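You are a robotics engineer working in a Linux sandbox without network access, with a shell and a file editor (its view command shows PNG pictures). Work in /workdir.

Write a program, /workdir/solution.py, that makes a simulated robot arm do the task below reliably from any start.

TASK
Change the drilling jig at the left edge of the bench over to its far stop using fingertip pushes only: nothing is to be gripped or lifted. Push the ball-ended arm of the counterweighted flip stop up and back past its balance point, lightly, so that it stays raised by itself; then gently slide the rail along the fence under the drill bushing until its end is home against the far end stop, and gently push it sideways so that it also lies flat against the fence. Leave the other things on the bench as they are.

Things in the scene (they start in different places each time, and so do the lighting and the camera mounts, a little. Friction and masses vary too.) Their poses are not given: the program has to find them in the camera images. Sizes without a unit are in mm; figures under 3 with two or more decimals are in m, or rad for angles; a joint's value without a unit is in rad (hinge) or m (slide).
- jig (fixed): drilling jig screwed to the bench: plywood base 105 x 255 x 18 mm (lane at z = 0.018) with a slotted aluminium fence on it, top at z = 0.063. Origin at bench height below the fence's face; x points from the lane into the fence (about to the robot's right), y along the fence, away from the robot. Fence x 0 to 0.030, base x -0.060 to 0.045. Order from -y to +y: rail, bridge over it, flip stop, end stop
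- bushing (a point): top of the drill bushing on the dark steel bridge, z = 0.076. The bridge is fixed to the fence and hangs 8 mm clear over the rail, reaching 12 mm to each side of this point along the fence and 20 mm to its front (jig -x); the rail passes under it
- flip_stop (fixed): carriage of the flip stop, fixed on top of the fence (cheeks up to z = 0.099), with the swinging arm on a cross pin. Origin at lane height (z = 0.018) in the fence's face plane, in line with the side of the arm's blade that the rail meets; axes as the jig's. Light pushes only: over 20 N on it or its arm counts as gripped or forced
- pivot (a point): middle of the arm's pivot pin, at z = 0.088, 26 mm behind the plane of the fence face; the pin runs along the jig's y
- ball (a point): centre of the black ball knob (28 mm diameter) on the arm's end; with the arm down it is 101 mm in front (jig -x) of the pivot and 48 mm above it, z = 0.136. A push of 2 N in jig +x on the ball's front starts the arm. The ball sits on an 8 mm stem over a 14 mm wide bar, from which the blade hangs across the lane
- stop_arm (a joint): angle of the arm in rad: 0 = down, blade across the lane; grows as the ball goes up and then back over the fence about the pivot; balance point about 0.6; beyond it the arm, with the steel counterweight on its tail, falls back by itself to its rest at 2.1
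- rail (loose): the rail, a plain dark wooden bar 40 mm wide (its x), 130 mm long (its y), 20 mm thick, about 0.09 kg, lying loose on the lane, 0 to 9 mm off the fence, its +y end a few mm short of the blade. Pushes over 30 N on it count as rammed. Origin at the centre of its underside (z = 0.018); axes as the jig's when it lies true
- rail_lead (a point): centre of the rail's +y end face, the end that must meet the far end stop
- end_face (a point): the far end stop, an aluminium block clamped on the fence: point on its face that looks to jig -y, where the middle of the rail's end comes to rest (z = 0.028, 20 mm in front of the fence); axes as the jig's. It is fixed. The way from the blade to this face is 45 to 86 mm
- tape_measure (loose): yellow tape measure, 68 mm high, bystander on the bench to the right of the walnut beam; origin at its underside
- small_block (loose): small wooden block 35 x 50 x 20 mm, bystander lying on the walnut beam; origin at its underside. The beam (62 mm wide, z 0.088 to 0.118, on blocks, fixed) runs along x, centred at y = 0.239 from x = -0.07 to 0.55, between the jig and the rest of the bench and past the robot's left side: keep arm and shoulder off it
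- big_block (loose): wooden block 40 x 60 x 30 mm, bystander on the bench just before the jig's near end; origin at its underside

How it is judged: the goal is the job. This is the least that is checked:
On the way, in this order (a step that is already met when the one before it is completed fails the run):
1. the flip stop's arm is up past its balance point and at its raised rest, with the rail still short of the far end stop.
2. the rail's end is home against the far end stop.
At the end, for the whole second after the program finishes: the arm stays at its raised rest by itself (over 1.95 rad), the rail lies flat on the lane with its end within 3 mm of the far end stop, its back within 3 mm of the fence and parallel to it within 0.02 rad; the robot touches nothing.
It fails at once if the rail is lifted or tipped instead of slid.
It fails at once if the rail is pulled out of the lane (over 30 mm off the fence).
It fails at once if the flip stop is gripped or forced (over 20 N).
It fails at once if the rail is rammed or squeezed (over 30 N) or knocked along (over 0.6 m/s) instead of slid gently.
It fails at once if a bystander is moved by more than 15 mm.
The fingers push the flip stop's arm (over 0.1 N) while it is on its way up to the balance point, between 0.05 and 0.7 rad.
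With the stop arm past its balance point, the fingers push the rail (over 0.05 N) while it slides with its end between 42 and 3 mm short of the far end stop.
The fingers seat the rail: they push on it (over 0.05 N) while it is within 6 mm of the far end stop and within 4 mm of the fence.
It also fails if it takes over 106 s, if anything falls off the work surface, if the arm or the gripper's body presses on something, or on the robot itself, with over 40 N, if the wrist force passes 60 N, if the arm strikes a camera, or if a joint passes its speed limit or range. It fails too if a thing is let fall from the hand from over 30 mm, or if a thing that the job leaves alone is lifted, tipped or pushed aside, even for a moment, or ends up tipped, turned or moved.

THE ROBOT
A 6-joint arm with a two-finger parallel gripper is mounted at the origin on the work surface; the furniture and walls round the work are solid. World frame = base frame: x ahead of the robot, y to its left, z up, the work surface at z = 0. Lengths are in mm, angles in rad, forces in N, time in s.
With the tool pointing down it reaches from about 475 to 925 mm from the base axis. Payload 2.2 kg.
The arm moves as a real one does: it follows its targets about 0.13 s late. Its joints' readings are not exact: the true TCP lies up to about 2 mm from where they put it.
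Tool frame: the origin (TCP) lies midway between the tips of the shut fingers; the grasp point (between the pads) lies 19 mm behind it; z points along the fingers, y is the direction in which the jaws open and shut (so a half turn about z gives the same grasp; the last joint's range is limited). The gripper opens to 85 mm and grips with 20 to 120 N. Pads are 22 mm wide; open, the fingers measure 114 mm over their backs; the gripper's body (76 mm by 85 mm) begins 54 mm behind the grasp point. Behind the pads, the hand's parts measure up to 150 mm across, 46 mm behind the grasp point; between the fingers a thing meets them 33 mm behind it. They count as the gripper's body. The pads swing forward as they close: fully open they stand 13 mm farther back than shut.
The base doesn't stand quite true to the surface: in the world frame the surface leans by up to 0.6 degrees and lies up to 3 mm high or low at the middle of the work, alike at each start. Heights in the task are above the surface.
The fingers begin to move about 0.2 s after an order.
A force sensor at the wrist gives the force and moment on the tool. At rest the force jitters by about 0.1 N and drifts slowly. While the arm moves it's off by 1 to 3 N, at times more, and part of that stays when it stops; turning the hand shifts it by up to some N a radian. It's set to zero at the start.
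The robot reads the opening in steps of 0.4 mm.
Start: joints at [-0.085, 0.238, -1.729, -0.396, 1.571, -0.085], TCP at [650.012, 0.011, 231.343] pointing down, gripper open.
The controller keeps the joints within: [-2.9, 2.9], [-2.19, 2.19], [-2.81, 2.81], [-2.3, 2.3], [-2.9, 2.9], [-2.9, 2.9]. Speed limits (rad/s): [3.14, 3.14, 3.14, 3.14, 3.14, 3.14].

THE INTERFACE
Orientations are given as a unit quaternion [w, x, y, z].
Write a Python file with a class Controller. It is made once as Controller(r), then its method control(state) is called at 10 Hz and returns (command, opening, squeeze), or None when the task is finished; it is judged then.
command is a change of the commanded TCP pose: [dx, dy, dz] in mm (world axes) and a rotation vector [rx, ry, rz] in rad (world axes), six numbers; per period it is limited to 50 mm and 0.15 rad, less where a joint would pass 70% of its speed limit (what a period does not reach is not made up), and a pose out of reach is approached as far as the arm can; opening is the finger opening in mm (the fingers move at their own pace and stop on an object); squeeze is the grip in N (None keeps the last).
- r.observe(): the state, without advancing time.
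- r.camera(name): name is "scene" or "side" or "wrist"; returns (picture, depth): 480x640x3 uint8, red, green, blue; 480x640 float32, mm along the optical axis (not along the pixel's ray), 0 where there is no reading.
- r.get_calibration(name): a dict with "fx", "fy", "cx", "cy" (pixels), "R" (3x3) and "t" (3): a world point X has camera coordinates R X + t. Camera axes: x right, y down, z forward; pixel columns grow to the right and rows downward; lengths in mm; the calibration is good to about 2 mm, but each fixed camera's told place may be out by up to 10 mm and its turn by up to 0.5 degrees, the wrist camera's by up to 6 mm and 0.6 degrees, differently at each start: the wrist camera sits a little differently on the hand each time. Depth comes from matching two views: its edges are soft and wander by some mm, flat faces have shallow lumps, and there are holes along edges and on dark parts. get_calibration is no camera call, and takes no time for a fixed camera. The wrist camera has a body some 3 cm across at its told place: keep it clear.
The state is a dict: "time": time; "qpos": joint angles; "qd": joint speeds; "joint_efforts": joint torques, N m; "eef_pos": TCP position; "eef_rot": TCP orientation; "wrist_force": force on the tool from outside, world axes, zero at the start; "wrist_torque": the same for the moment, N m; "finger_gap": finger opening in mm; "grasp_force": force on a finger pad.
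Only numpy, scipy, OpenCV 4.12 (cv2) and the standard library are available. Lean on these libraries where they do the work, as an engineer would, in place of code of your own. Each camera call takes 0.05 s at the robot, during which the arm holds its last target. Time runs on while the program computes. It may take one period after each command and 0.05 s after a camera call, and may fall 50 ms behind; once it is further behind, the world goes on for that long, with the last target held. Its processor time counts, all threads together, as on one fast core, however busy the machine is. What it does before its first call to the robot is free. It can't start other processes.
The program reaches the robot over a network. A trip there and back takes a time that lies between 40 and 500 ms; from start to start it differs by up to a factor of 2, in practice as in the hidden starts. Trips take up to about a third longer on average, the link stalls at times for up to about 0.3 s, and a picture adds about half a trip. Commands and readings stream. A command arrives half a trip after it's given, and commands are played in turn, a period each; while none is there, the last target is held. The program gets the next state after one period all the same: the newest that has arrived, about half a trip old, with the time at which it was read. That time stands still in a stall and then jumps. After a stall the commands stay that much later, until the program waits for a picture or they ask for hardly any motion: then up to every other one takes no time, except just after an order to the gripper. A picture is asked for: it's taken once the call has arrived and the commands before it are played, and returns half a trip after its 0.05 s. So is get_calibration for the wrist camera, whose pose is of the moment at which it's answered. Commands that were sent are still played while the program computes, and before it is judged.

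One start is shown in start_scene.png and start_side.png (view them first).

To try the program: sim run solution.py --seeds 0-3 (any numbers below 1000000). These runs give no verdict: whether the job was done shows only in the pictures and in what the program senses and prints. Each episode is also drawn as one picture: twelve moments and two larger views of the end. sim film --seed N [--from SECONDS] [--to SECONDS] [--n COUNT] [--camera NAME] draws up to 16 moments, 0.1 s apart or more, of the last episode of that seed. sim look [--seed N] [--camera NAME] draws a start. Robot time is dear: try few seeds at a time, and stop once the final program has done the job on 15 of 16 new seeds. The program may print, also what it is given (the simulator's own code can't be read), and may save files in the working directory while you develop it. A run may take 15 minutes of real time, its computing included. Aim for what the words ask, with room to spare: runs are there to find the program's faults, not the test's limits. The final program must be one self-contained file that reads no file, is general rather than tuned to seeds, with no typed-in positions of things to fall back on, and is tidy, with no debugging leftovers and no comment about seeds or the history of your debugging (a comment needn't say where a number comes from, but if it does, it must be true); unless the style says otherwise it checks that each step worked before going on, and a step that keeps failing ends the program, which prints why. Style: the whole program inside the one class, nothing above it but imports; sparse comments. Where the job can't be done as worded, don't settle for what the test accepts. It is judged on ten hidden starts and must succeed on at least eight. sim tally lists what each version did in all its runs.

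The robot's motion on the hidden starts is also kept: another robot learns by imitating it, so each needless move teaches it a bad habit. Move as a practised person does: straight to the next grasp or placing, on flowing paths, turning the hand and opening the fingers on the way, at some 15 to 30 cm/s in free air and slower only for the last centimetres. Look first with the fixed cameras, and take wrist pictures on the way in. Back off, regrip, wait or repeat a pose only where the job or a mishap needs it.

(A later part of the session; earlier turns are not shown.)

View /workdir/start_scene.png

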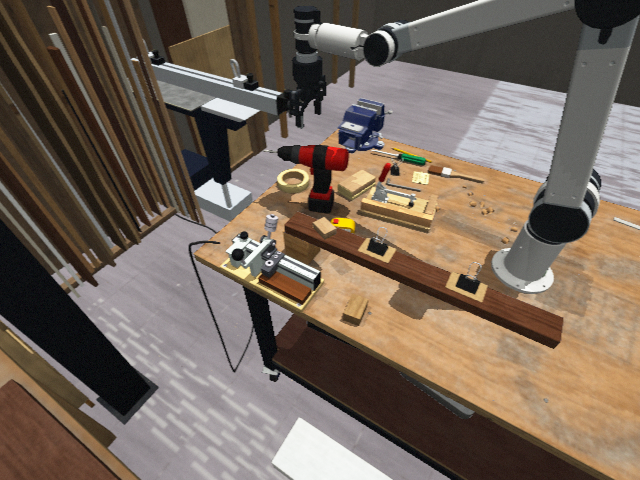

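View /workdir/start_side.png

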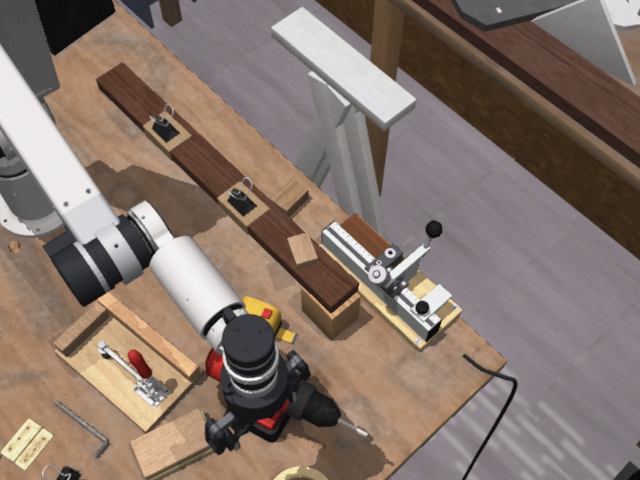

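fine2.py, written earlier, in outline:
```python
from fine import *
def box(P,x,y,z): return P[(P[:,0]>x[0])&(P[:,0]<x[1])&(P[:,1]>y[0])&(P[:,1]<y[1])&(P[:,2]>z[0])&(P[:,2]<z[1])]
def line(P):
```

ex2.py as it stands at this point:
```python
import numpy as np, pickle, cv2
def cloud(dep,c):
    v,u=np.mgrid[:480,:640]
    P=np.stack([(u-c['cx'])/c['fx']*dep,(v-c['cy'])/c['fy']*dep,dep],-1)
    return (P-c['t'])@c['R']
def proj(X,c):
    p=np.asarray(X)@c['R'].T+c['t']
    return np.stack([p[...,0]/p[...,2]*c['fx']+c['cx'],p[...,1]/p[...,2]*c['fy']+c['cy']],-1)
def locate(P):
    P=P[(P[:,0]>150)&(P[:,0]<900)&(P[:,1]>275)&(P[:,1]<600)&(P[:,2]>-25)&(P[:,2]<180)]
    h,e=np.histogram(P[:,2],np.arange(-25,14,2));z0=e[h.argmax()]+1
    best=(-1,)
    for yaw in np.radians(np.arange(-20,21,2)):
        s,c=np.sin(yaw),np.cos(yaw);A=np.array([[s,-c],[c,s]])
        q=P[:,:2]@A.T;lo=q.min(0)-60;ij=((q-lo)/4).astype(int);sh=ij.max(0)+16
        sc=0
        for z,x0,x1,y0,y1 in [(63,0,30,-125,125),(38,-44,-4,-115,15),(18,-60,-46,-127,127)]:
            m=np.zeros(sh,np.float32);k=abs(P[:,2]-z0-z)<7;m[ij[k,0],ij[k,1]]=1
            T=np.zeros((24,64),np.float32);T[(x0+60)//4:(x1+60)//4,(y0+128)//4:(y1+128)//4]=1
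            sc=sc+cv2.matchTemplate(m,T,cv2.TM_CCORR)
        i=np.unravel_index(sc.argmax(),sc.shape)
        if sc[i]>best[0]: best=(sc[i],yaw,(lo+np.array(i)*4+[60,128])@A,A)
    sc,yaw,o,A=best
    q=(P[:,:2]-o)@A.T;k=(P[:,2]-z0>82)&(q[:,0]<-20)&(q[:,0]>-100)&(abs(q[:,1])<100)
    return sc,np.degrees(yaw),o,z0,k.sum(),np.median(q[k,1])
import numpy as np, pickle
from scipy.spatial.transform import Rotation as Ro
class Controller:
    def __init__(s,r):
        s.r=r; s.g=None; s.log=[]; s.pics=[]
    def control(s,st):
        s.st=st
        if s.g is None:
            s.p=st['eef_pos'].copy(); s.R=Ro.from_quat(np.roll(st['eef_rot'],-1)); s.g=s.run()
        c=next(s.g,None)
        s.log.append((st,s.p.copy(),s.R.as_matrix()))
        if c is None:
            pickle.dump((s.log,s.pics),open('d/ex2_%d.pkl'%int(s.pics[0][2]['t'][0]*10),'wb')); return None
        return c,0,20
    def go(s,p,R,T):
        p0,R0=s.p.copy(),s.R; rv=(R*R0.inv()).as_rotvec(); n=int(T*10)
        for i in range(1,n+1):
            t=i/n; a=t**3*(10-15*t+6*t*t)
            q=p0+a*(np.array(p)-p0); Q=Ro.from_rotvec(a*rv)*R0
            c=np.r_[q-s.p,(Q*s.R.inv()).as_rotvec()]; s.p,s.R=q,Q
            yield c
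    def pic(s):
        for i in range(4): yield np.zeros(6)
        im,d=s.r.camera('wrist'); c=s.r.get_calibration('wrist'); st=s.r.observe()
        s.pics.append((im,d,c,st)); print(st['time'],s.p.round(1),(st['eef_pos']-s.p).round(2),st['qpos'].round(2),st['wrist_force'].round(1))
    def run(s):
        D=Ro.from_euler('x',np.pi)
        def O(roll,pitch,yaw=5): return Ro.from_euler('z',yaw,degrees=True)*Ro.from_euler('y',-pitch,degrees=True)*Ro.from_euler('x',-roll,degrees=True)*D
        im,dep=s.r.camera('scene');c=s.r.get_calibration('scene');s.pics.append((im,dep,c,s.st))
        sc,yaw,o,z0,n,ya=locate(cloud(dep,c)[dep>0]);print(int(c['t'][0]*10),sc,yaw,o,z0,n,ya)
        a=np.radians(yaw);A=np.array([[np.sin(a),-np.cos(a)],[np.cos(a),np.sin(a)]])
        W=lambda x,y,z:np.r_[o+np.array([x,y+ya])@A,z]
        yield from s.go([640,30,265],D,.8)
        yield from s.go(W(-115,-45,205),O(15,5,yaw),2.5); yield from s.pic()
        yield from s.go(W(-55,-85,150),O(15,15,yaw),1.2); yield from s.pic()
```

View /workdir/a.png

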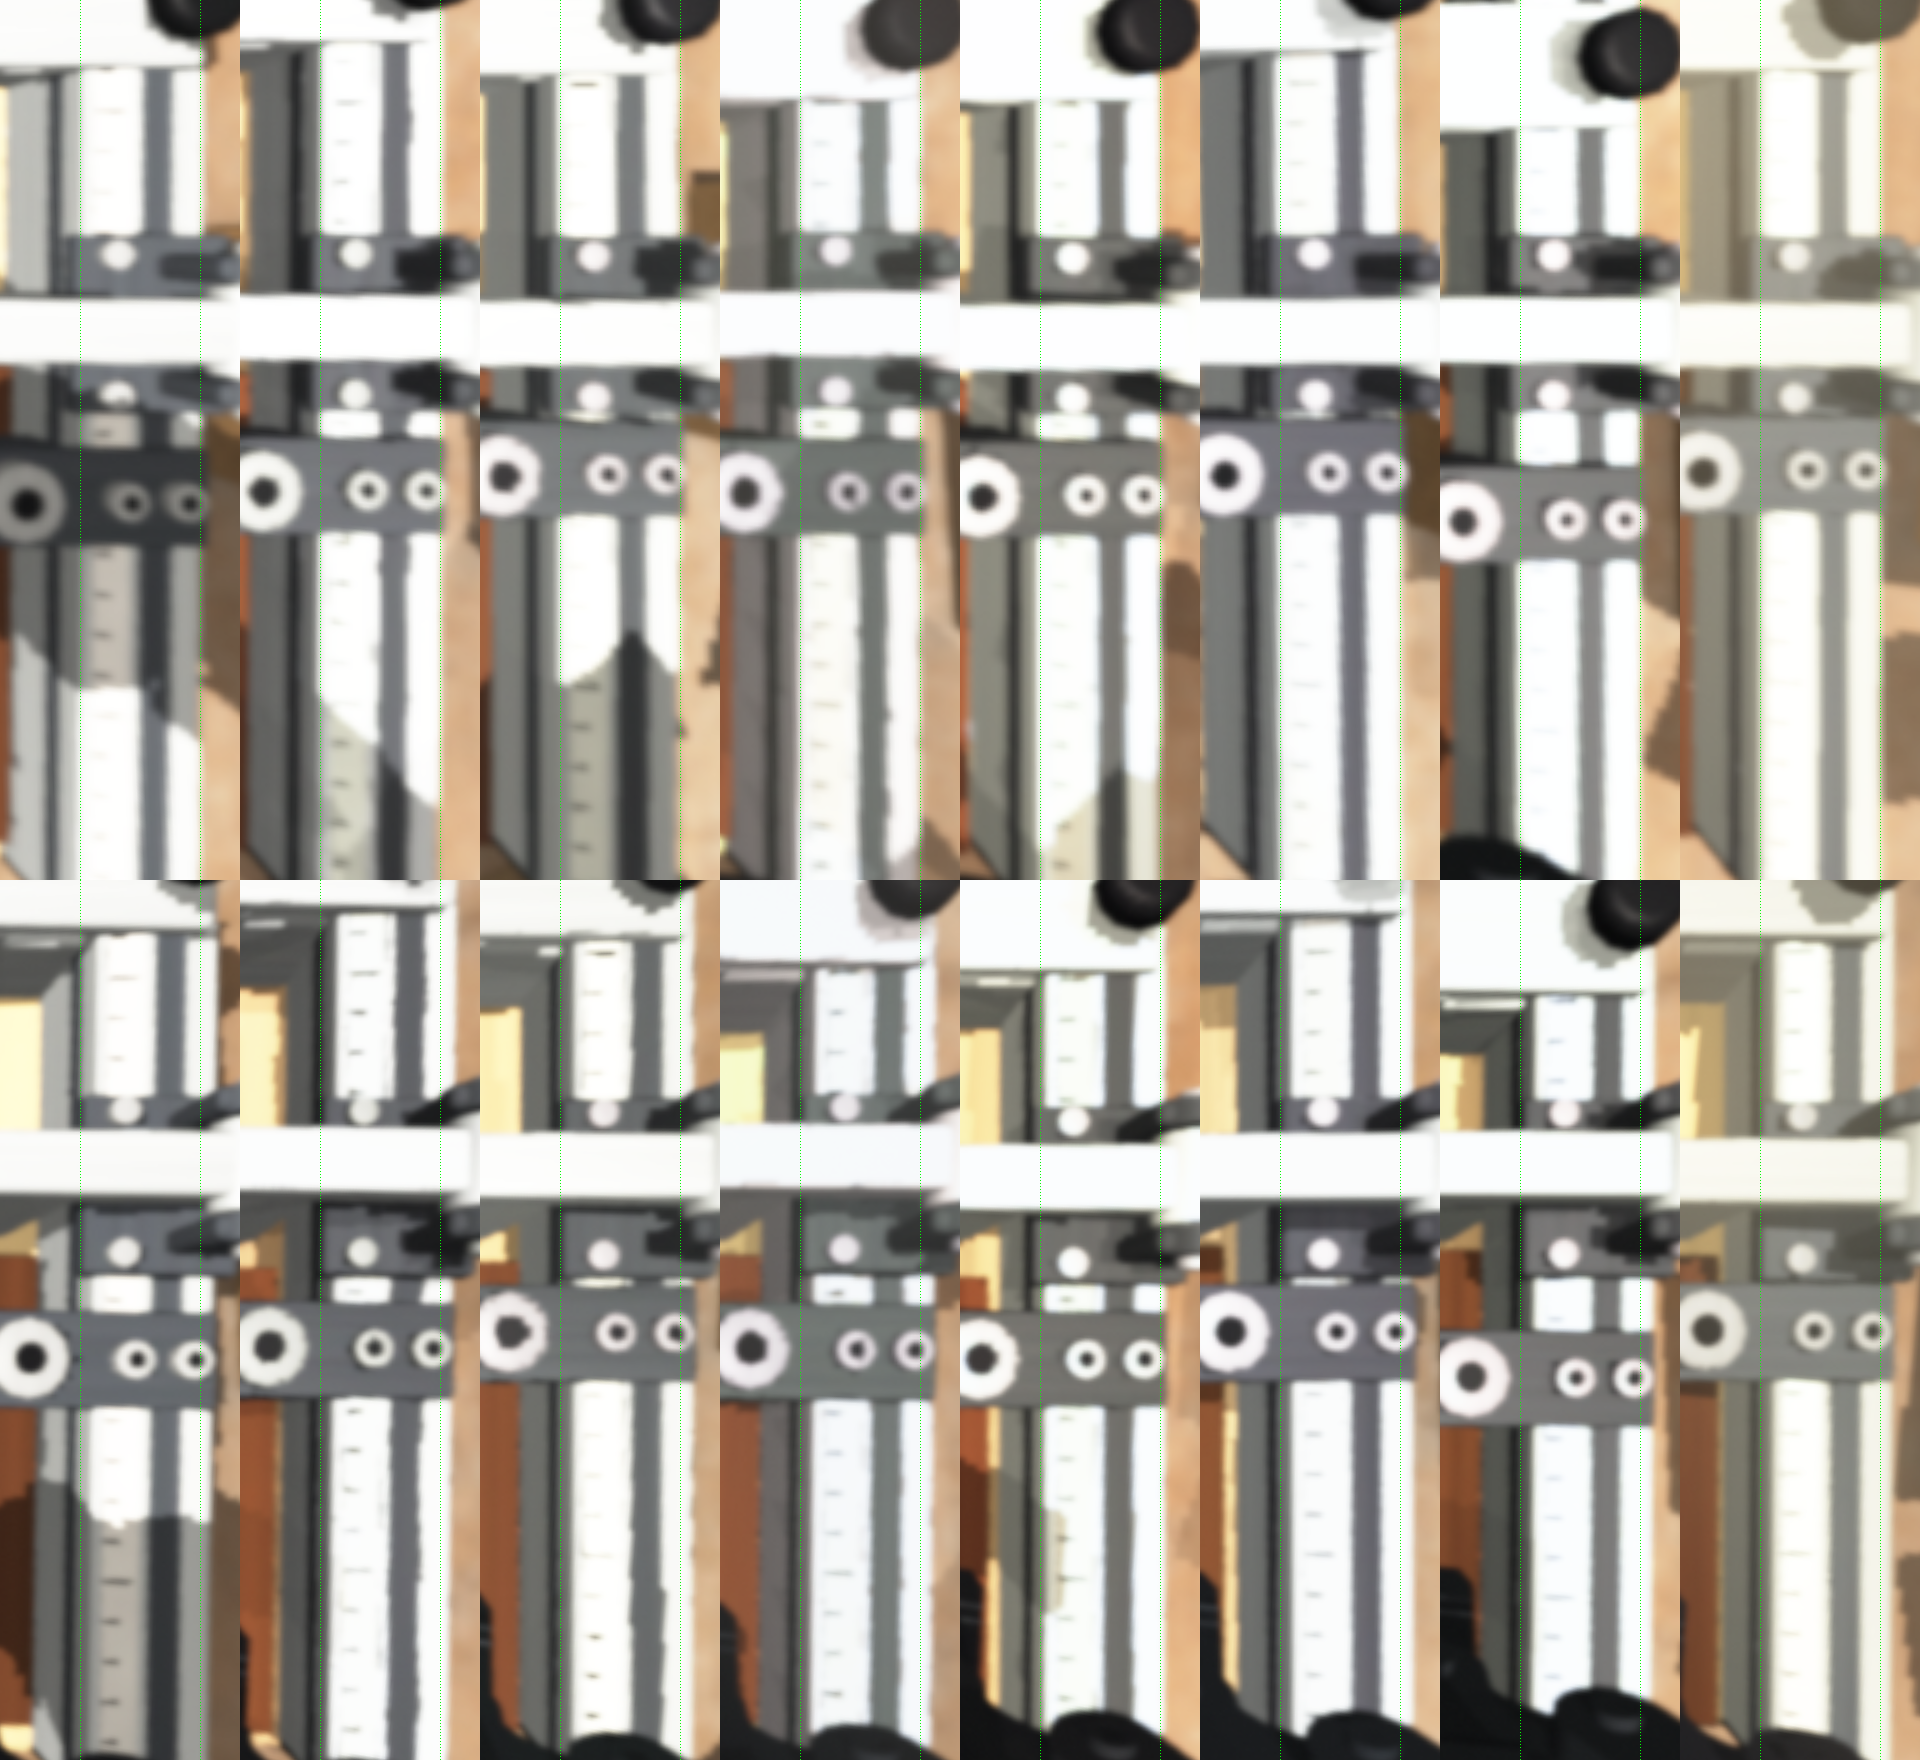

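```bash
cd /workdir; python3 - <<'E'
s=open('ex2.py').read()
i=s.index("        yield from s.go(W(-115")
s=s[:i]+'''        def hold(n):
            for i in range(n): yield np.zeros(6)
        def snap():
            im,d=s.r.camera('wrist'); st=s.r.observe(); c=s.r.get_calibration('wrist');s.pics.append((im,d,c,st))
        V=W(-115,-45,205);R=O(15,5,yaw)
        yield from s.go(V,R,2.5); yield from hold(20); snap()
        for d in [(0,40,0),(0,-40,0),(40,0,0),(-40,0,0)]:
            yield from s.go(V+d,R,.8); yield from s.go(V,R,.8); yield from hold(15); snap()
        yield from s.go(W(-55,-85,150),O(15,15,yaw),1.2); yield from hold(20); snap()
'''
s=s.replace("'d/ex2_%d.pkl'%int(s.pics[0][2]['t'][0]*10)","'d/ex3.pkl'")
open('ex3.py','w').write(s)
E
sim run ex3.py --seeds 1; cat > v8.py <<'E'
from fine2 import *
log,pics=pickle.load(open('d/ex3.pkl','rb'));im,dep,c,_=pics[0]
sc,yaw,o,z0,n,ya=locate(cloud(dep,c)[dep>0]);a=np.radians(yaw);A0=Ro.from_euler('z',a-np.pi/2).as_matrix();o0=np.r_[o,0]+A0[:,1]*ya
for p in pics[1:]:
    im,dep,c,st=p;Rt=Ro.from_quat(np.roll(st['eef_rot'],-1)).as_matrix()
    e=Rt@(np.array([11,0,-3.5])-tip(*p)[0]);c=dict(c,t=c['t']-c['R']@e)
    o,A,n,res,nf=fit(cloud(dep,c)[dep>0],o0,A0);print(st['eef_pos'],tip(*p)[0],o,np.degrees(Ro.from_matrix(A).as_euler('xyz')))
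for l in log[28:118]: print(round(l[0]['time'],2),l[0]['eef_pos']-[1.25,2.45,1.09],l[1],l[0]['wrist_force'])
E
python3 v8.py
```

```text
seed 1: ran (27.67 s, 0.07 s of it while the program computed)
  peaks (forces smoothed over 0.04 s; joint_speed as a share of its limit): {'wrist_N': 1.46, 'joint_speed': 0.21}
  printed:
    5727 701.0 4.0 [526.65953644 352.74156447] -14 210 23.569031188771664
seed 1 drawn, picture: /workdir/pics/film_14_1.png
1 run
[498.44 468.49 206.11] [ 9.3  -3.54 -3.6 ] [547.1  355.71  -3.78] [ -0.26   0.17 -84.57]
[498.47 468.45 206.08] [ 9.01 -3.54 -3.8 ] [547.56 355.21  -3.9 ] [ -0.27   0.17 -84.73]
[499.84 466.99 206.08] [ 9.05 -3.43 -4.  ] [547.58 355.62  -4.12] [ -0.26   0.18 -84.68]
[500.01 466.8  206.15] [ 9.04 -3.43 -4.  ] [547.32 355.44  -4.04] [ -0.26   0.21 -84.69]
[498.45 468.48 206.08] [ 9.27 -3.54 -4.4 ] [547.55 355.58  -4.52] [ -0.26   0.2  -84.57]
[462.78 405.78 151.08] [ 9.14 -3.48 -4.2 ] [546.42 354.73  -4.12] [ -0.24   0.15 -84.75]
3.21 [534.09 348.04 221.94] [501.79 452.12 206.91] [ 1.65 -0.02 -2.95]
3.31 [523.88 376.29 218.26] [499.3  459.72 205.86] [-0.54  1.82 -0.31]
3.4 [515.54 399.01 215.37] [497.9  463.99 205.27] [ 0.54 -0.3   0.45]
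3.51 [508.17 421.   212.28] [497.34 465.7  205.04] [-1.8   0.55  0.92]
3.6 [503.23 436.37 210.13] [497.26 465.97 205.  ] [-0.31  0.65 -1.44]
3.7 [500.24 448.65 208.2 ] [497.26 465.97 205.  ] [-0.4   0.37 -0.66]
3.81 [498.4  457.63 206.58] [497.26 465.97 205.  ] [-0.    0.58  0.31]
3.9 [497.62 462.21 205.7 ] [497.26 465.97 205.  ] [-0.8   0.91  0.13]
4.0 [497.31 464.72 205.21] [497.26 465.97 205.  ] [-0.28  0.86  0.12]
4.1 [497.36 465.52 205.05] [497.26 465.97 205.  ] [-0.35  0.66  0.11]
4.2 [497.66 465.44 205.03] [497.26 465.97 205.  ] [-0.19  0.4   0.36]
4.3 [498.33 464.79 205.02] [497.26 465.97 205.  ] [0.   0.71 0.38]
4.41 [499.57 463.48 205.01] [497.26 465.97 205.  ] [-0.48  0.65  1.15]
4.51 [499.89 463.16 205.01] [497.26 465.97 205.  ] [-0.1   0.83  0.66]
4.61 [498.72 464.41 205.02] [497.26 465.97 205.  ] [0.18 0.54 0.56]
4.7 [498.18 464.99 205.02] [497.26 465.97 205.  ] [0.01 0.09 0.23]
4.78 [497.74 465.46 205.02] [497.26 465.97 205.  ] [-0.    0.56  0.31]
4.9 [497.39 465.83 205.01] [497.26 465.97 205.  ] [-0.12  0.51  0.71]
5.0 [497.26 465.97 205.02] [497.26 465.97 205.  ] [-0.16  0.23  0.62]
5.1 [497.22 466.02 205.02] [497.26 465.97 205.  ] [-0.03  0.72  0.2 ]
5.2 [497.2  466.03 205.02] [497.26 465.97 205.  ] [0.01 0.55 0.44]
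5.32 [497.2  466.04 205.02] [497.26 465.97 205.  ] [0.05 0.4  0.82]
5.41 [497.19 466.04 205.01] [497.26 465.97 205.  ] [-0.03  0.32  0.5 ]
5.51 [497.19 466.04 205.02] [497.26 465.97 205.  ] [0.08 0.46 0.57]
5.59 [497.19 466.04 205.02] [497.26 465.97 205.  ] [0.1  0.55 0.5 ]
5.68 [497.19 466.04 205.02] [497.26 466.61 205.  ] [-0.01  0.42  0.54]
6.64 [497.19 466.04 205.02] [497.26 470.11 205.  ] [-0.15  0.46  0.64]
6.74 [497.19 466.04 205.02] [497.26 476.97 205.  ] [-0.04  0.5   0.64]
6.85 [497.19 466.04 205.02] [497.26 485.97 205.  ] [-0.01  0.51  0.67]
6.94 [497.22 466.1  204.97] [497.26 494.96 205.  ] [0.03 0.66 0.56]
7.04 [497.27 466.72 204.95] [497.26 501.83 205.  ] [0.2  0.44 0.41]
7.15 [497.43 469.67 205.  ] [497.26 505.32 205.  ] [-0.31  1.2   0.67]
7.23 [497.46 474.12 205.06] [497.26 505.97 205.  ] [-0.23 -0.31 -0.36]
7.35 [497.43 482.57 205.03] [497.26 505.32 205.  ] [-1.35 -0.27  0.81]
7.45 [497.31 491.29 205.02] [497.26 501.83 205.  ] [0.5  0.68 1.58]
7.55 [497.15 498.86 204.97] [497.26 494.96 205.  ] [-0.45  0.02  0.49]
7.65 [496.75 503.96 204.92] [497.26 485.97 205.  ] [-0.19  0.12  0.61]
7.74 [496.14 506.36 204.92] [497.26 476.97 205.  ] [-0.12  0.29  1.32]
7.84 [495.66 507.07 204.95] [497.26 470.11 205.  ] [-0.22  0.87  0.67]
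7.95 [495.45 505.91 204.46] [497.26 466.61 205.  ] [0.76 1.07 0.92]
8.05 [494.43 501.14 203.8 ] [497.26 465.97 205.  ] [-1.4   2.42 -0.39]
8.1 [494.94 496.78 203.94] [497.26 465.97 205.  ] [-0.9   1.07  0.98]
8.24 [497.2  481.96 204.58] [497.26 465.97 205.  ] [-0.7   1.08 -0.19]
8.35 [500.06 470.55 204.92] [497.26 465.97 205.  ] [-0.47  0.15  0.32]
8.44 [499.56 466.45 205.03] [497.26 465.97 205.  ] [-0.59  0.59  0.15]
8.55 [498.79 464.99 205.07] [497.26 465.97 205.  ] [-0.25  0.88  0.55]
8.63 [498.48 464.84 205.02] [497.26 465.97 205.  ] [-0.31  0.75  0.58]
8.71 [498.6  464.61 205.  ] [497.26 465.97 205.  ] [0.07 0.23 0.36]
8.82 [498.15 465.04 204.96] [497.26 465.97 205.  ] [-0.01  0.3   0.49]
8.92 [497.8  465.41 204.95] [497.26 465.97 205.  ] [-0.53  0.73  0.32]
9.02 [497.51 465.7  204.96] [497.26 465.97 205.  ] [-0.1   0.5   0.21]
9.15 [497.3  465.92 204.97] [497.26 465.97 205.  ] [0.14 0.6  0.58]
9.25 [497.24 465.99 204.98] [497.26 465.97 205.  ] [0.22 0.67 0.48]
9.33 [497.21 466.01 204.98] [497.26 465.97 205.  ] [0.03 0.54 0.54]
9.44 [497.23 466.   204.99] [497.26 465.97 205.  ] [-0.23  0.51  0.45]
9.54 [497.23 466.   204.99] [497.26 465.97 205.  ] [0.09 0.59 0.33]
9.64 [497.22 466.   204.99] [497.26 465.32 205.  ] [0.09 0.43 0.44]
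10.53 [497.23 466.   204.99] [497.26 461.83 205.  ] [0.13 0.38 0.28]
10.6 [497.22 466.   204.99] [497.26 454.96 205.  ] [0.08 0.36 0.51]
10.71 [497.22 466.   204.99] [497.26 445.97 205.  ] [0.1  0.57 0.42]
10.84 [497.19 465.96 204.98] [497.26 436.97 205.  ] [-0.19  0.53  0.52]
10.94 [496.81 465.59 204.97] [497.26 430.11 205.  ] [0.18 1.05 1.04]
11.05 [495.77 463.3  204.96] [497.26 426.61 205.  ] [-0.66  0.87  1.1 ]
11.15 [494.48 458.51 204.98] [497.26 425.97 205.  ] [ 0.29  0.79 -0.06]
11.26 [494.17 449.91 205.05] [497.26 426.61 205.  ] [0.49 1.21 1.09]
11.33 [495.77 441.7  205.1 ] [497.26 430.11 205.  ] [-0.44  2.17  0.56]
11.44 [499.12 430.11 205.13] [497.26 436.97 205.  ] [-0.33 -0.93 -0.34]
11.54 [499.05 425.91 205.12] [497.26 445.97 205.  ] [-0.81  0.2   0.67]
11.64 [498.68 424.84 205.09] [497.26 454.96 205.  ] [-0.16  0.31  0.39]
11.75 [498.51 424.98 205.09] [497.26 461.83 205.  ] [0.48 0.14 0.54]
11.83 [497.83 427.22 205.32] [497.26 465.32 205.  ] [-0.17  0.07  1.29]
11.96 [497.49 434.42 205.75] [497.26 465.97 205.  ] [ 0.39 -0.08  1.06]
12.03 [497.49 439.08 205.61] [497.26 465.97 205.  ] [ 1.18 -0.38  0.51]
12.14 [497.32 449.45 205.36] [497.26 465.97 205.  ] [0.3  1.5  0.02]
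12.22 [497.17 456.36 205.18] [497.26 465.97 205.  ] [-0.25  1.33  1.64]
12.34 [496.74 463.34 205.  ] [497.26 465.97 205.  ] [0.69 0.19 0.14]
12.44 [496.   466.48 204.94] [497.26 465.97 205.  ] [0.21 0.34 0.74]
12.56 [495.42 467.77 204.96] [497.26 465.97 205.  ] [0.13 0.62 0.58]
12.65 [495.57 467.7  204.99] [497.26 465.97 205.  ] [-0.01  0.73  0.94]
12.7 [495.82 467.45 205.  ] [497.26 465.97 205.  ] [-0.28  0.56  1.25]
12.84 [497.17 466.04 205.02] [497.26 465.97 205.  ] [0.19 0.83 0.61]
12.93 [498.41 464.72 205.01] [497.26 465.97 205.  ] [0.73 0.39 1.07]
13.05 [498.43 464.71 205.  ] [497.26 465.97 205.  ] [-0.32  0.51  0.67]
13.13 [498.64 464.49 205.  ] [497.26 465.97 205.  ] [0.15 0.33 0.91]
13.25 [498.61 464.52 204.99] [497.26 465.97 205.  ] [0.11 0.48 0.58]
13.34 [498.6  464.53 205.  ] [497.26 465.97 205.  ] [0.11 0.67 0.53]
13.45 [498.6  464.53 204.99] [497.26 465.97 205.  ] [-0.04  0.1   0.54]
13.55 [498.59 464.54 204.99] [497.9  465.97 205.  ] [-0.01  0.54  0.58]
14.44 [498.59 464.54 205.  ] [501.4  465.97 205.  ] [-0.22  0.57  0.15]
14.57 [498.58 464.55 204.99] [508.27 465.97 205.  ] [-0.35  0.43  0.55]
```

```bash
cd /workdir; cat > v9.py <<'E'
from fine2 import *
for f in sorted(glob.glob('d/ex2*')):
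    log,pics=pickle.load(open(f,'rb'));im,dep,c,_=pics[0];W=cloud(dep,c)[dep>0]
    sc,yaw,o,z0,n,ya=locate(W);A0=Ro.from_euler('z',np.radians(yaw)-np.pi/2).as_matrix();o0=np.r_[o,z0]+A0[:,1]*ya
    P=(W-o0)@A0;B=box(P,(-50,20),(-300,-172),(20,40));R=box(P,(-40,-10),(-170,0),(28,45))
    m=(W[:,1]>20)&(W[:,1]<200)&(W[:,2]<225)&(W[:,0]>450)&(W[:,0]<750)
    print(f,np.percentile(B[:,1],99).round(),R[:,1].min().round(),ya,'drill',np.sort(W[m,2])[-40]-z0)
E
python3 v9.py
cat > solution.py <<'E'
import cv2
import numpy as np
from scipy.ndimage import gaussian_filter1d
from scipy.spatial.transform import Rotation


class Controller:
    """Flips the stop up, slides the rail home and seats it, all with the shut fingertips.

    Work frame (mm): the jig's axes, origin at bench height in the fence's face,
    in line with the middle of the flip stop's arm.
    """

    class Failure(Exception):
        pass

    DT = 0.1
    TRIES = 3
    FREE, NEAR, PUSH, CREEP = 260.0, 120.0, 55.0, 4.0  # mm/s
    TOUCH, BUMP = 3.0, 12.0  # N

    LANE_Z, RAIL_Z, FENCE_Z = 18.0, 38.0, 63.0
    RAIL_W, RAIL_L = 40.0, 130.0
    PIVOT = np.array([26.0, 0.0, 88.0])
    BALL = np.array([-101.0, 0.0, 48.0])  # from the pivot, arm down
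    BALL_R = 14.0

    # The hand leans away from the fence and back from the bridge; leaning
    # outward also keeps the wrist joint high over the beam.
    LEAN = Rotation.from_euler("xzyx", [180, 90, -15, 15], degrees=True)
    # Tool frame: the pads' front tip edge, as the camera sees it, and a finger's back.
    PAD_EDGE = np.array([11.0, 0.0, -3.5])
    FINGER_BACK = np.array([0.0, 13.5, -6.0])
    PUSH_Z = 26.5

    def __init__(self, r):
        self.r = r
        self.steps = self.job()

    def control(self, state):
        self.state = state
        try:
            return next(self.steps), 0.0, 20.0
        except StopIteration:
            print("Done: stop raised, rail home and flat against the fence.")
        except self.Failure as why:
            print("Stopped:", why)
        return None

    # ---- the job ----

    def job(self):
        self.find_jig()
        yield from self.raise_stop()
        yield from self.place_rail()

    def raise_stop(self):
        above_ball = [-122, 0, 190]
        start, goal = self.local(self.pos), np.array(above_ball)
        over_clutter = start + 0.2 * (goal - start) + [0, 0, 45]
        yield from self.move([(over_clutter, self.FREE), (above_ball, self.FREE)], turn_from=0)
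        self.look(find_arm=True)
        for _ in range(self.TRIES):
            arc = [(self.ball_touch(a), 1.5 * self.PUSH) for a in np.linspace(0, 0.95, 10)]
            yield from self.move([(arc[0][0] - [14, 0, 3], self.NEAR), (arc[0][0], self.PUSH), *arc[1:],
                                  (arc[-1][0] + [-5, -22, 6], self.NEAR), ([-60, -55, 140], 1.3 * self.NEAR)])
            self.look()
            if self.arm_angle() > 1.95:
                return
            yield from self.move([([-122, -35, 160], self.NEAR)])
        raise self.Failure("the flip stop does not stay raised")

    def place_rail(self):
        rail = self.find_rail()
        for _ in range(self.TRIES):
            way = []
            if rail["short"] > 2.0:
                home = yield from self.slide(rail)
                way = [(self.local(self.pos) - [0, 6, 0], self.PUSH)]
                if home:
                    way.append(([rail["front"] - 26, way[0][0][1] - 6, self.PUSH_Z + 4], self.NEAR))
                    way = yield from self.seat(rail, way)
            else:
                way = yield from self.seat(rail, way)
            yield from self.move(way + [([-90, -35, 115], 1.5 * self.NEAR)])
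            self.look()
            rail = self.find_rail()
            if self.arm_angle() < 1.95:
                raise self.Failure("the flip stop has left its raised rest")
            if rail["short"] <= 2.0 and rail["gap"] <= 2.0 and abs(rail["skew"]) <= 0.014:
                return
        raise self.Failure("the rail will not seat: {short:.1f} mm short, {gap:.1f} mm off the fence, "
                           "{skew:.3f} rad askew".format(**rail))

    def slide(self, rail):
        """Pushes the rail's rear end until the end stop is felt; True if that is where it was seen."""
        edge = self.LEAN.apply(self.PAD_EDGE)
        x = min(rail["middle"] - 2, -24) - edge[0]
        home = rail["stop"] - self.RAIL_L - edge[1]
        rear = home - rail["short"]
        felt = yield from self.press([([x - 6, rear - 14, 62], 1.5 * self.NEAR), ([x, rear - 10, self.PUSH_Z], 0.7 * self.NEAR)],
                                     np.array([x, home, self.PUSH_Z]), np.array([0, 1, 0]))
        return felt

    def seat(self, rail, way):
        """Pushes the middle of the rail's front until the fence is felt; returns the way out."""
        back = self.LEAN.apply(self.FINGER_BACK * [1, -1, 1])
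        back = max(back, self.LEAN.apply(self.FINGER_BACK), key=lambda p: p[0])
        y = rail["stop"] - self.RAIL_L / 2 - back[1]
        outside = np.array([rail["front"] - back[0] - 12, y, self.PUSH_Z])
        yield from self.press(way + [(outside, self.NEAR)],
                              np.array([-self.RAIL_W - back[0], y, self.PUSH_Z]), np.array([1, 0, 0]))
        return [(self.local(self.pos) - [12, 0, 0], self.PUSH)]

    def ball_touch(self, angle):
        """TCP position at which a finger's back meets the ball with the arm at this angle."""
        ball = self.PIVOT + Rotation.from_rotvec([0, angle, 0]).apply(self.BALL)
        overlap = 7.0 * (1 - angle)
        return ball - self.LEAN.apply([0, self.FINGER_BACK[1] + self.BALL_R, self.FINGER_BACK[2] - overlap])

    # ---- motion ----

    def local(self, points):
        return (points - self.origin) @ self.axes

    def path(self, way):
        """Poses, one a period, through (work frame point, speed) pairs with the corners rounded."""
        points = np.array([self.pos] + [self.origin + self.axes @ p for p, _ in way])
        lengths = np.linalg.norm(np.diff(points, axis=0), axis=1)
        times = np.r_[0, np.cumsum(lengths / [speed for _, speed in way])]
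        t = np.arange(-2 * self.DT, times[-1] + 4 * self.DT, self.DT)
        rough = np.c_[np.transpose([np.interp(t, times, c) for c in points.T]), np.interp(t, times[[0, -1]], [0, 1])]
        turn = (Rotation.from_matrix(self.axes) * self.LEAN * self.rot.inv()).as_rotvec()
        smooth = gaussian_filter1d(rough, 1.4, axis=0, mode="nearest", radius=3)
        return [(s[:3], Rotation.from_rotvec(s[3] * turn) * self.rot) for s in smooth]

    def step(self, pos, rot):
        command = np.r_[pos - self.pos, (rot * self.rot.inv()).as_rotvec()]
        self.pos, self.rot = pos, rot
        return command

    def move(self, way, turn_from=None):
        for pose in self.path(way):
            yield self.step(*pose)

    def press(self, way, seat, direction):
        """Follows the way, pushes along the direction and creeps through the seat until it resists."""
        way = way + [(seat - 5 * direction, self.PUSH), (seat + 7 * direction, self.CREEP)]
        forces = []
        for pose in self.path(way):
            yield self.step(*pose)
            forces.append(-self.state["wrist_force"] @ self.axes @ direction)
            past = (self.local(self.state["eef_pos"]) - seat) @ direction
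            if past > -12 and len(forces) > 8 and forces[-1] - np.median(forces[-12:-2]) > self.TOUCH:
                return past > -6
        return False

    # ---- seeing ----

    @staticmethod
    def box(points, x, y, z):
        low, high = np.transpose([x, y, z])
        return points[((points > low) & (points < high)).all(axis=1)]

    @staticmethod
    def cloud(depth, cam):
        v, u = np.nonzero(depth)
        d = depth[v, u]
        return (np.c_[(u - cam["cx"]) / cam["fx"] * d, (v - cam["cy"]) / cam["fy"] * d, d] - cam["t"]) @ cam["R"]

    @staticmethod
    def reframed(cam, origin, axes):
        return dict(cam, R=cam["R"] @ axes, t=cam["t"] + cam["R"] @ origin)

    @staticmethod
    def sample(picture, depth, cam, x, y, z):
        """Colour at a grid of points, and how far behind each point the seen surface lies."""
        p = np.stack(np.broadcast_arrays(x, y, z), -1) @ cam["R"].T + cam["t"]
        uv = (p[..., :2] / p[..., 2:] * [cam["fx"], cam["fy"]] + [cam["cx"], cam["cy"]]).astype(np.float32)
        colour = cv2.remap(picture.astype(np.float32), uv, None, cv2.INTER_LINEAR)
        seen = cv2.remap(depth, uv, None, cv2.INTER_NEAREST)
        return colour, np.where(seen > 0, seen - p[..., 2], 0)

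    def line(self, x, y, what):
        """Robust fit of x = offset + slope * y."""
        if len(x) < 40:
            raise self.Failure(f"cannot see {what}")
        dy, dx, y0, x0 = cv2.fitLine(np.c_[y, x].astype(np.float32), cv2.DIST_HUBER, 0.5, 0.01, 0.001).ravel()
        return x0 - y0 * dx / dy, dx / dy

    def hand_pose(self):
        state = self.r.observe()
        return state["eef_pos"], Rotation.from_quat(np.roll(state["eef_rot"], -1))

    def find_jig(self):
        """Rough work frame, by matching the jig's height map in the scene camera's depth."""
        points = self.cloud(self.r.camera("scene")[1], self.r.get_calibration("scene"))
        wrist = self.r.get_calibration("wrist")
        self.pos, self.rot = self.hand_pose()
        self.mount = self.reframed(wrist, self.pos, self.rot.as_matrix())

        points = self.box(points, (150, 950), (275, 600), (-25, 180))  # in reach, left of the beam
        counts, edges = np.histogram(points[:, 2], np.arange(-25, 14, 2))
        points[:, 2] -= edges[counts.argmax()] + 1
        cell, corner = 4, np.array([-60, -128])
        parts = [(self.FENCE_Z, 0, 30, -125, 125), (self.RAIL_Z, -44, -4, -115, 15), (self.LANE_Z, -60, -46, -127, 127)]
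        best = 0
        for yaw in np.arange(-24, 25, 2):
            axes = Rotation.from_euler("z", yaw - 90, degrees=True).as_matrix()
            plan = (points @ axes)[:, :2]
            low = plan.min(axis=0) - 130
            cells = ((plan - low) / cell).astype(int)
            score = 0
            for z, x0, x1, y0, y1 in parts:
                seen = np.zeros(cells.max(axis=0) + 33, np.float32)
                seen[tuple(cells[abs(points[:, 2] - z) < 7].T)] = 1
                (i0, j0), (i1, j1) = ([[x0, y0], [x1, y1]] - corner) // cell
                part = np.zeros((24, 64), np.float32)
                part[i0:i1, j0:j1] = 1
                score = score + cv2.matchTemplate(seen, part, cv2.TM_CCORR)
            if score.max() > best:
                best, self.axes = score.max(), axes
                self.origin = axes @ np.r_[low + cell * np.array(np.unravel_index(score.argmax(), score.shape)) - corner, 0]
        arm = self.box(self.local(points), (-100, -20), (-100, 100), (82, 170)) if best > 350 else []
        if len(arm) < 30:
            raise self.Failure("cannot find the jig with its stop down")
        self.origin = self.origin + self.axes[:, 1] * np.median(arm[:, 1])

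    def mount_error(self, picture, depth):
        """Where the wrist camera sees the pads' tip edge, less where it is (tool frame)."""
        fingers = self.box(self.cloud(depth, self.mount), (-6, 22), (-25, 25), (-30, -14))
        if len(fingers) < 100:
            raise self.Failure("cannot see the fingertips")
        middle = np.mean(np.percentile(fingers[:, 1], [5, 95]))
        x = np.median(fingers[abs(fingers[:, 1] - middle) < 5, 0])
        y, z = middle + np.arange(-12, 12.1, 0.2), np.arange(-28, 20, 0.2)
        colour, behind = self.sample(picture, depth, self.mount, x, y[None], z[:, None])
        across = abs(np.arange(-10, 10.1, 0.2))
        pads = (across > 1.3) & (across < 6.8)
        seam = y[50 + np.correlate(colour[z < -14].mean(axis=(0, 2)), pads - pads.mean()).argmax()]
        on_pads = abs(y - seam) < 6
        rough_tip = z[np.argmax((behind[:, on_pads] > 35).mean(axis=1) > 0.5)]
        edge = abs(gaussian_filter1d(colour[:, on_pads], 3, axis=0, order=1)).mean(axis=(1, 2))
        tip = z[np.argmax(edge * (abs(z - rough_tip + 2.5) < 3.5))]
        return np.array([x, seam, tip]) - self.PAD_EDGE

    def look(self, find_arm=False):
        """Takes a wrist picture and fits the work frame to it."""
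        self.picture, self.depth = self.r.camera("wrist")
        pos, rot = self.hand_pose()
        cam = self.reframed(self.mount, self.mount_error(self.picture, self.depth), np.eye(3))
        cam = self.reframed(cam, -rot.inv().apply(pos), rot.inv().as_matrix())
        world = self.cloud(self.depth, cam)
        world = world[np.linalg.norm(world - self.origin, axis=1) < 240]
        levels = [((5, 25), (-150, 100), self.FENCE_Z), ((-55, -8), (-150, 100), self.LANE_Z),
                  ((-38, -12), (-150, 60), self.RAIL_Z), ((-60, 120), (130, 220), 0)]
        for slack in (10, 6, 3, 3):
            points = self.local(world)
            flat = np.vstack([self.box(points, x, y, (z - slack, z + slack)) - [0, 0, z] for x, y, z in levels])
            sx, sy, lift = np.linalg.lstsq(np.c_[flat[:, :2], np.ones(len(flat))], flat[:, 2], rcond=None)[0]
            self.adjust([0, 0, lift], [sy, -sx, 0])
            face = self.box(self.local(world), (-2 * slack, 2 * slack), (-140, 40), (45, 56))
            face = face[(face[:, 1] < -65) | (face[:, 1] > -15)]
            offset, slope = self.line(face[:, 0], face[:, 1], "the fence")
            self.adjust([offset, 0, 0], [0, 0, -slope])
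        if find_arm:
            bar = self.box(self.local(world), (-50, 0), (-30, 30), (86, 100))
            if len(bar) < 40:
                raise self.Failure("cannot see the flip stop's arm")
            self.adjust([0, np.mean(np.percentile(bar[:, 1], [10, 90])), 0], [0, 0, 0])
        self.points = self.local(world)
        self.cam = self.reframed(cam, self.origin, self.axes)

    def adjust(self, shift, turn):
        self.origin = self.origin + self.axes @ shift
        self.axes = self.axes @ Rotation.from_rotvec(turn).as_matrix()

    def arm_angle(self):
        return 2.1

    def find_rail(self):
        """The end stop from depth, the rail's outline from its colour at the height of its top."""
        face = self.box(self.points, (-32, -8), (25, 100), (44, 58))
        if len(face) < 20:
            raise self.Failure("cannot see the end stop")
        stop = np.median(face[:, 1])
        x, y = np.arange(-70, 5, 0.25), np.arange(-150, stop + 5, 0.25)
        colour, behind = self.sample(self.picture, self.depth, self.cam, x[None], y[:, None], self.RAIL_Z)
        redness = (colour[..., 0] - colour[..., 1]) / (colour[..., 0] + colour[..., 1] + 10)
        top = (abs(behind) < 3) & (behind != 0) & (abs(x + 24) < 12)
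        if top.sum() < 2000:
            raise self.Failure("cannot see the rail")
        wood = (redness > 0.6 * np.median(redness[top])) & (abs(behind) < 30)
        wood = cv2.morphologyEx(wood.astype(np.uint8), cv2.MORPH_OPEN, np.ones((7, 13), np.uint8)) > 0
        rows = np.nonzero(wood.sum(axis=1) * 0.25 > self.RAIL_W - 6)[0]
        offset, skew = self.line(x[-1 - wood[rows, ::-1].argmax(axis=1)], y[rows], "the rail")
        columns = abs(x - (offset + skew * y[rows[-1]] - self.RAIL_W / 2)) < 12
        lead = np.median(y[-1 - wood[::-1, columns].argmax(axis=0)])
        backs = offset + skew * np.array([lead - self.RAIL_L, lead])
        self.wood = wood, colour
        return dict(stop=stop, short=stop - lead, skew=skew, gap=-backs.min(),
                    middle=backs.mean() - self.RAIL_W / 2, front=backs.min() - self.RAIL_W)
E
python3 - <<'E'
import numpy as np
from scipy.spatial.transform import Rotation as Ro
from solution import Controller as C
O=Ro.from_euler('y',-15,degrees=True)*Ro.from_euler('x',-15,degrees=True)*Ro.from_euler('x',np.pi)
print((Ro.from_euler('z',np.pi/2)*O).as_matrix().round(3));print(C.LEAN.as_matrix().round(3))
E
```

```text
d/ex2_5304.pkl -207.0 -144.0 29.725395622168335 drill 205.86303595464446
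d/ex2_5398.pkl -241.0 -144.0 24.60455226772667 drill 207.6913140462157
d/ex2_5467.pkl -175.0 -143.0 25.264681159287193 drill 210.85219692351538
d/ex2_5487.pkl -255.0 -140.0 23.288399128851538 drill 207.43128179779632
d/ex2_5563.pkl -215.0 -144.0 27.91041007778956 drill 214.49418541792625
d/ex2_5657.pkl -211.0 -137.0 23.637868230930962 drill 207.95061365829264
d/ex2_5718.pkl -237.0 -137.0 29.067754903707375 drill 208.17885456720495
d/ex2_5727.pkl -197.0 -139.0 23.569031188771664 drill 208.13434972417096
Traceback (most recent call last):
  File "<stdin>", line 3, in <module>
  File "/workdir/solution.py", line 7, in <module>
    class Controller:
  File "/workdir/solution.py", line 30, in Controller
    LEAN = Rotation.from_euler("xzyx", [180, 90, -15, 15], degrees=True)
  File "scipy/spatial/transform/_rotation.pyx", line 1413, in scipy.spatial.transform._rotation.Rotation.from_euler
ValueError: Expected axis specification to be a non-empty string of upto 3 characters, got xzyx
```

```bash
cd /workdir; cat > v10.py <<'E'
from fine2 import *
r=[]
for f in sorted(glob.glob('d/ex2*'))+['d/cap3.pkl']:
    if 'ex2' in f: log,pics=pickle.load(open(f,'rb'));im,dep,c,_=pics[0]
    else: im,dep,c=pickle.load(open(f,'rb'))['scene']
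    W=cloud(dep,c)[dep>0]
    sc,yaw,o,z0,n,ya=locate(W);A0=Ro.from_euler('z',np.radians(yaw)-np.pi/2).as_matrix();o0=np.r_[o,z0]+A0[:,1]*ya
    P=(W-o0)@A0;B=box(P,(-60,60),(-330,-168),(24,40));print(f,(np.median(B,0)@A0.T+o0).round(),o0.round())
    x,y=np.arange(60,-70,-.5),np.arange(-330,-100,.5);G=np.stack(np.broadcast_arrays(x[:,None],y[None],32.),-1)
    a=cv2.remap(im,proj(G@A0.T+o0,c).astype(np.float32),None,cv2.INTER_CUBIC)[...,::-1].copy();a[::4,::40]=255;a[[140,200],::4]=(0,255,0);r.append(a)
cv2.imwrite('a.png',np.vstack([np.hstack(r[i:i+3]) for i in (0,3,6)]))
E
python3 v10.py
```

View /workdir/a.png

```text
d/ex2_5304.pkl [307. 356.  16.] [537. 348. -14.]
d/ex2_5398.pkl [299. 336.  19.] [552. 350. -10.]
d/ex2_5467.pkl [322. 341.  23.] [519. 344.  -6.]
d/ex2_5487.pkl [311. 335.  29.] [579. 346.   2.]
d/ex2_5563.pkl [315. 325.  23.] [548. 350.  -6.]
d/ex2_5657.pkl [325. 338.  28.] [558. 348.   0.]
d/ex2_5718.pkl [323. 345.  29.] [583. 349.   0.]
d/ex2_5727.pkl [330. 341.  18.] [550. 354. -14.]
d/cap3.pkl [309. 336.  27.] [562. 336.  -2.]
```

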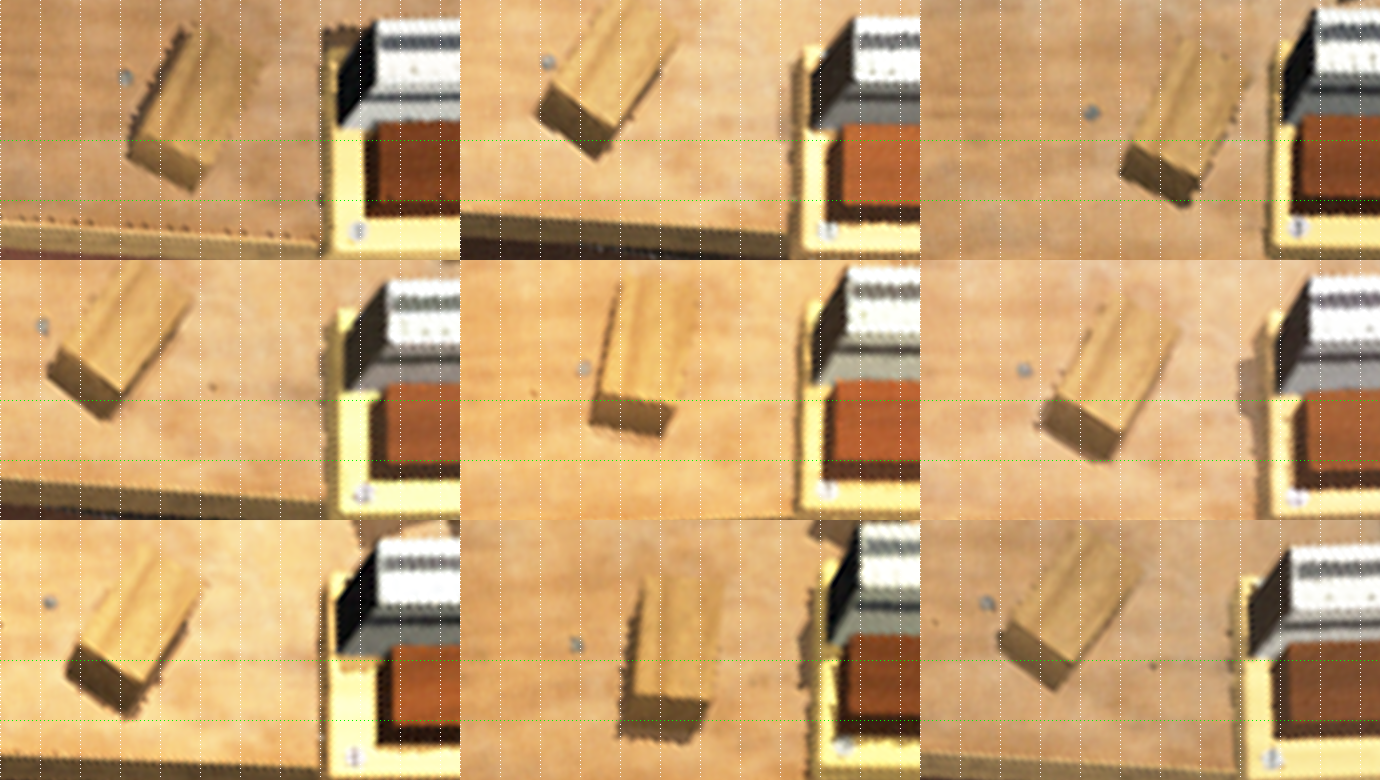

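```bash
cd /workdir; python3 - <<'E'
s=open('solution.py').read()
s=s.replace('Rotation.from_euler("xzyx", [180, 90, -15, 15], degrees=True)','Rotation.from_euler("zyx", [90, 0, 0], degrees=True)')
s=s.replace('Rotation.from_euler("zyx", [90, 0, 0], degrees=True)','Rotation.from_euler("zyx", [-90, 165, 15], degrees=True)')
s=s.replace('''        return 2.1
''','''        """The angle at which the arm's outline covers most of what is seen in its plane."""
        outline = np.zeros((280, 280), np.uint8)
        at = lambda x, z: (int(x) + 140, int(z) + 140)
        cv2.rectangle(outline, at(-90, -6), at(-30, 6), 1, -1)  # bar
        cv2.rectangle(outline, at(-70, -70), at(-34, 0), 1, -1)  # blade
        cv2.circle(outline, at(*self.BALL[::2]), int(self.BALL_R) + 1, 1, -1)
        seen = self.box(self.points, (-95, 155), (-12, 12), (78, 220)) - self.PIVOT
        seen = seen[np.linalg.norm(seen, axis=1) < 130]
        angles = np.arange(0, 2.4, 0.02)
        cover = []
        for angle in angles:
            x, _, z = (Rotation.from_rotvec([0, -angle, 0]).apply(seen) + 140).astype(int).T
            cover.append(outline[z, x].sum())
        if max(cover) < 40:
            raise self.Failure("cannot see the flip stop's arm")
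        return np.median(angles[np.array(cover) > 0.9 * max(cover)])
''')
s=s.replace("rear - 14, 62","rear - 12, 62").replace("rear - 10, self","rear - 8, self")
open('solution.py','w').write(s)
E
python3 - <<'E'
import numpy as np
from scipy.spatial.transform import Rotation as Ro
from solution import Controller as C
O=Ro.from_euler('y',-15,degrees=True)*Ro.from_euler('x',-15,degrees=True)*Ro.from_euler('x',np.pi)
print((Ro.from_euler('z',np.pi/2)*O).as_matrix().round(3));print(C.LEAN.as_matrix().round(3))
c=C(None)
for a in (0,.3,.6,.95): print(c.ball_touch(a).round(1))
E
cat > dbg_tail.py <<'E'

import pickle
Base = Controller
class Controller(Base):
    def __init__(s, r):
        s.log=[]; s.pics=[]; s.tag='go'; super().__init__(r)
    def control(s, st):
        out=super().control(st)
        s.log.append((st['time'],s.local(s.pos),s.local(st['eef_pos']),st['wrist_force']@s.axes,s.tag,st['qpos'],st['eef_pos']))
        if out is None: pickle.dump((s.log,s.pics),open('d/run_%s.pkl'%s.id,'wb'))
        return out
    def find_jig(s):
        s.id=int(s.r.get_calibration('scene')['t'][0]*10); super().find_jig(); print('id',s.id)
    def look(s,*a,**k):
        super().look(*a,**k); st=s.r.observe()
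        s.pics.append(dict(picture=s.picture,depth=s.depth,cam=s.cam,points=s.points,origin=s.origin,axes=s.axes,mount=s.mount))
        print('look t=%.1f'%st['time'],s.origin.round(1),'off',(st['eef_pos']-s.pos).round(1),'v',st['qd'][0].round(3))
    def arm_angle(s):
        a=super().arm_angle(); print(' arm %.2f'%a); return a
    def find_rail(s):
        a=super().find_rail(); print(' rail',{k:round(float(v),3 if k=='skew' else 1) for k,v in a.items()}); return a
    def press(s,way,seat,d,*a,**k):
        s.tag='press%d'%d[1]
        r=yield from super().press(way,seat,d,*a,**k); s.tag='go'
        print(' press',r,'t=%.1f'%s.state['time'],'read past %.1f cmd past %.1f'%((s.local(s.state['eef_pos'])-seat)@d,(s.local(s.pos)-seat)@d)); return r
E
cat > go.sh <<'E'
cat solution.py dbg_tail.py > dbg.py; sim run dbg.py --seeds $1
E
```

```text
[[ 0.     0.966  0.259]
 [ 0.966 -0.067  0.25 ]
 [ 0.259  0.25  -0.933]]
[[-0.    -0.966  0.259]
 [-0.966  0.067  0.25 ]
 [-0.259 -0.25  -0.933]]
[-45.1   1.4 130.7]
[-26.9   0.9 160.4]
[ -1.4   0.4 183.3]
[ 34.5  -0.3 199. ]
```

```bash
cd /workdir; python3 - <<'E'
s=open('solution.py').read()
s=s.replace('"zyx", [-90, 165, 15]','"zxy", [-90, 180 + 15, -15]')
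s=s.replace('''        back = self.LEAN.apply(self.FINGER_BACK * [1, -1, 1])
        back = max(back, self.LEAN.apply(self.FINGER_BACK), key=lambda p: p[0])
''','''        back = self.LEAN.apply(self.FINGER_BACK)
''')
open('solution.py','w').write(s)
E
python3 - <<'E'
from solution import Controller as C
print(C.LEAN.as_matrix().round(3))
c=C(None)
for a in (0,.3,.6,.95): print(c.ball_touch(a).round(1))
E
sh go.sh 1
```

```text
[[-0.067  0.966  0.25 ]
 [ 0.966 -0.     0.259]
 [ 0.25   0.259 -0.933]]
[-98.3   3.4 116.8]
[-80.1   2.8 146.4]
[-54.6   2.3 169.3]
[-18.7   1.6 185. ]
seed 1: ran (39.34 s, 0.55 s of it while the program computed)
  peaks (forces smoothed over 0.04 s; joint_speed as a share of its limit): {'wrist_N': 20.61, 'joint_speed': 0.15}
  printed:
    id 5727
    look t=3.9 [549.3 353.3  -4. ] off [2.8 0.7 1.1] v -0.03
    look t=8.1 [549.3 352.8  -3.6] off [2.  1.6 1.2] v 0.006
     arm 2.04
     rail {'stop': 62.9, 'short': 75.9, 'skew': -0.013, 'gap': 7.8, 'middle': -27.0, 'front': -47.8}
     press True t=12.6 read past -1.3 cmd past 0.9
     press True t=17.4 read past 0.5 cmd past 6.9
    look t=19.5 [549.4 351.4  -3.1] off [2.8 0.3 0.7] v 0.019
     rail {'stop': 62.8, 'short': 4.0, 'skew': -0.014, 'gap': 3.6, 'middle': -22.7, 'front': -43.6}
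     arm 2.18
     press True t=22.3 read past -1.5 cmd past 0.6
     press True t=26.7 read past -0.8 cmd past 5.7
    look t=28.7 [549.4 351.1  -3.2] off [2.5 0.8 0.7] v 0.025
     rail {'stop': 62.8, 'short': 4.0, 'skew': -0.007, 'gap': 2.9, 'middle': -22.4, 'front': -42.9}
     arm 2.18
     press True t=31.5 read past -1.6 cmd past 0.5
     press True t=35.8 read past -1.1 cmd past 5.4
    look t=37.9 [549.4 351.4  -2.7] off [2.9 0.3 0.7] v 0.015
     rail {'stop': 62.9, 'short': 4.3, 'skew': -0.005, 'gap': 2.8, 'middle': -22.5, 'front': -42.8}
     arm 2.17
    Stopped: the rail will not seat: 4.3 mm short, 2.8 mm off the fence, -0.005 rad askew
seed 1 drawn, picture: /workdir/pics/film_15_1.png
1 run
```

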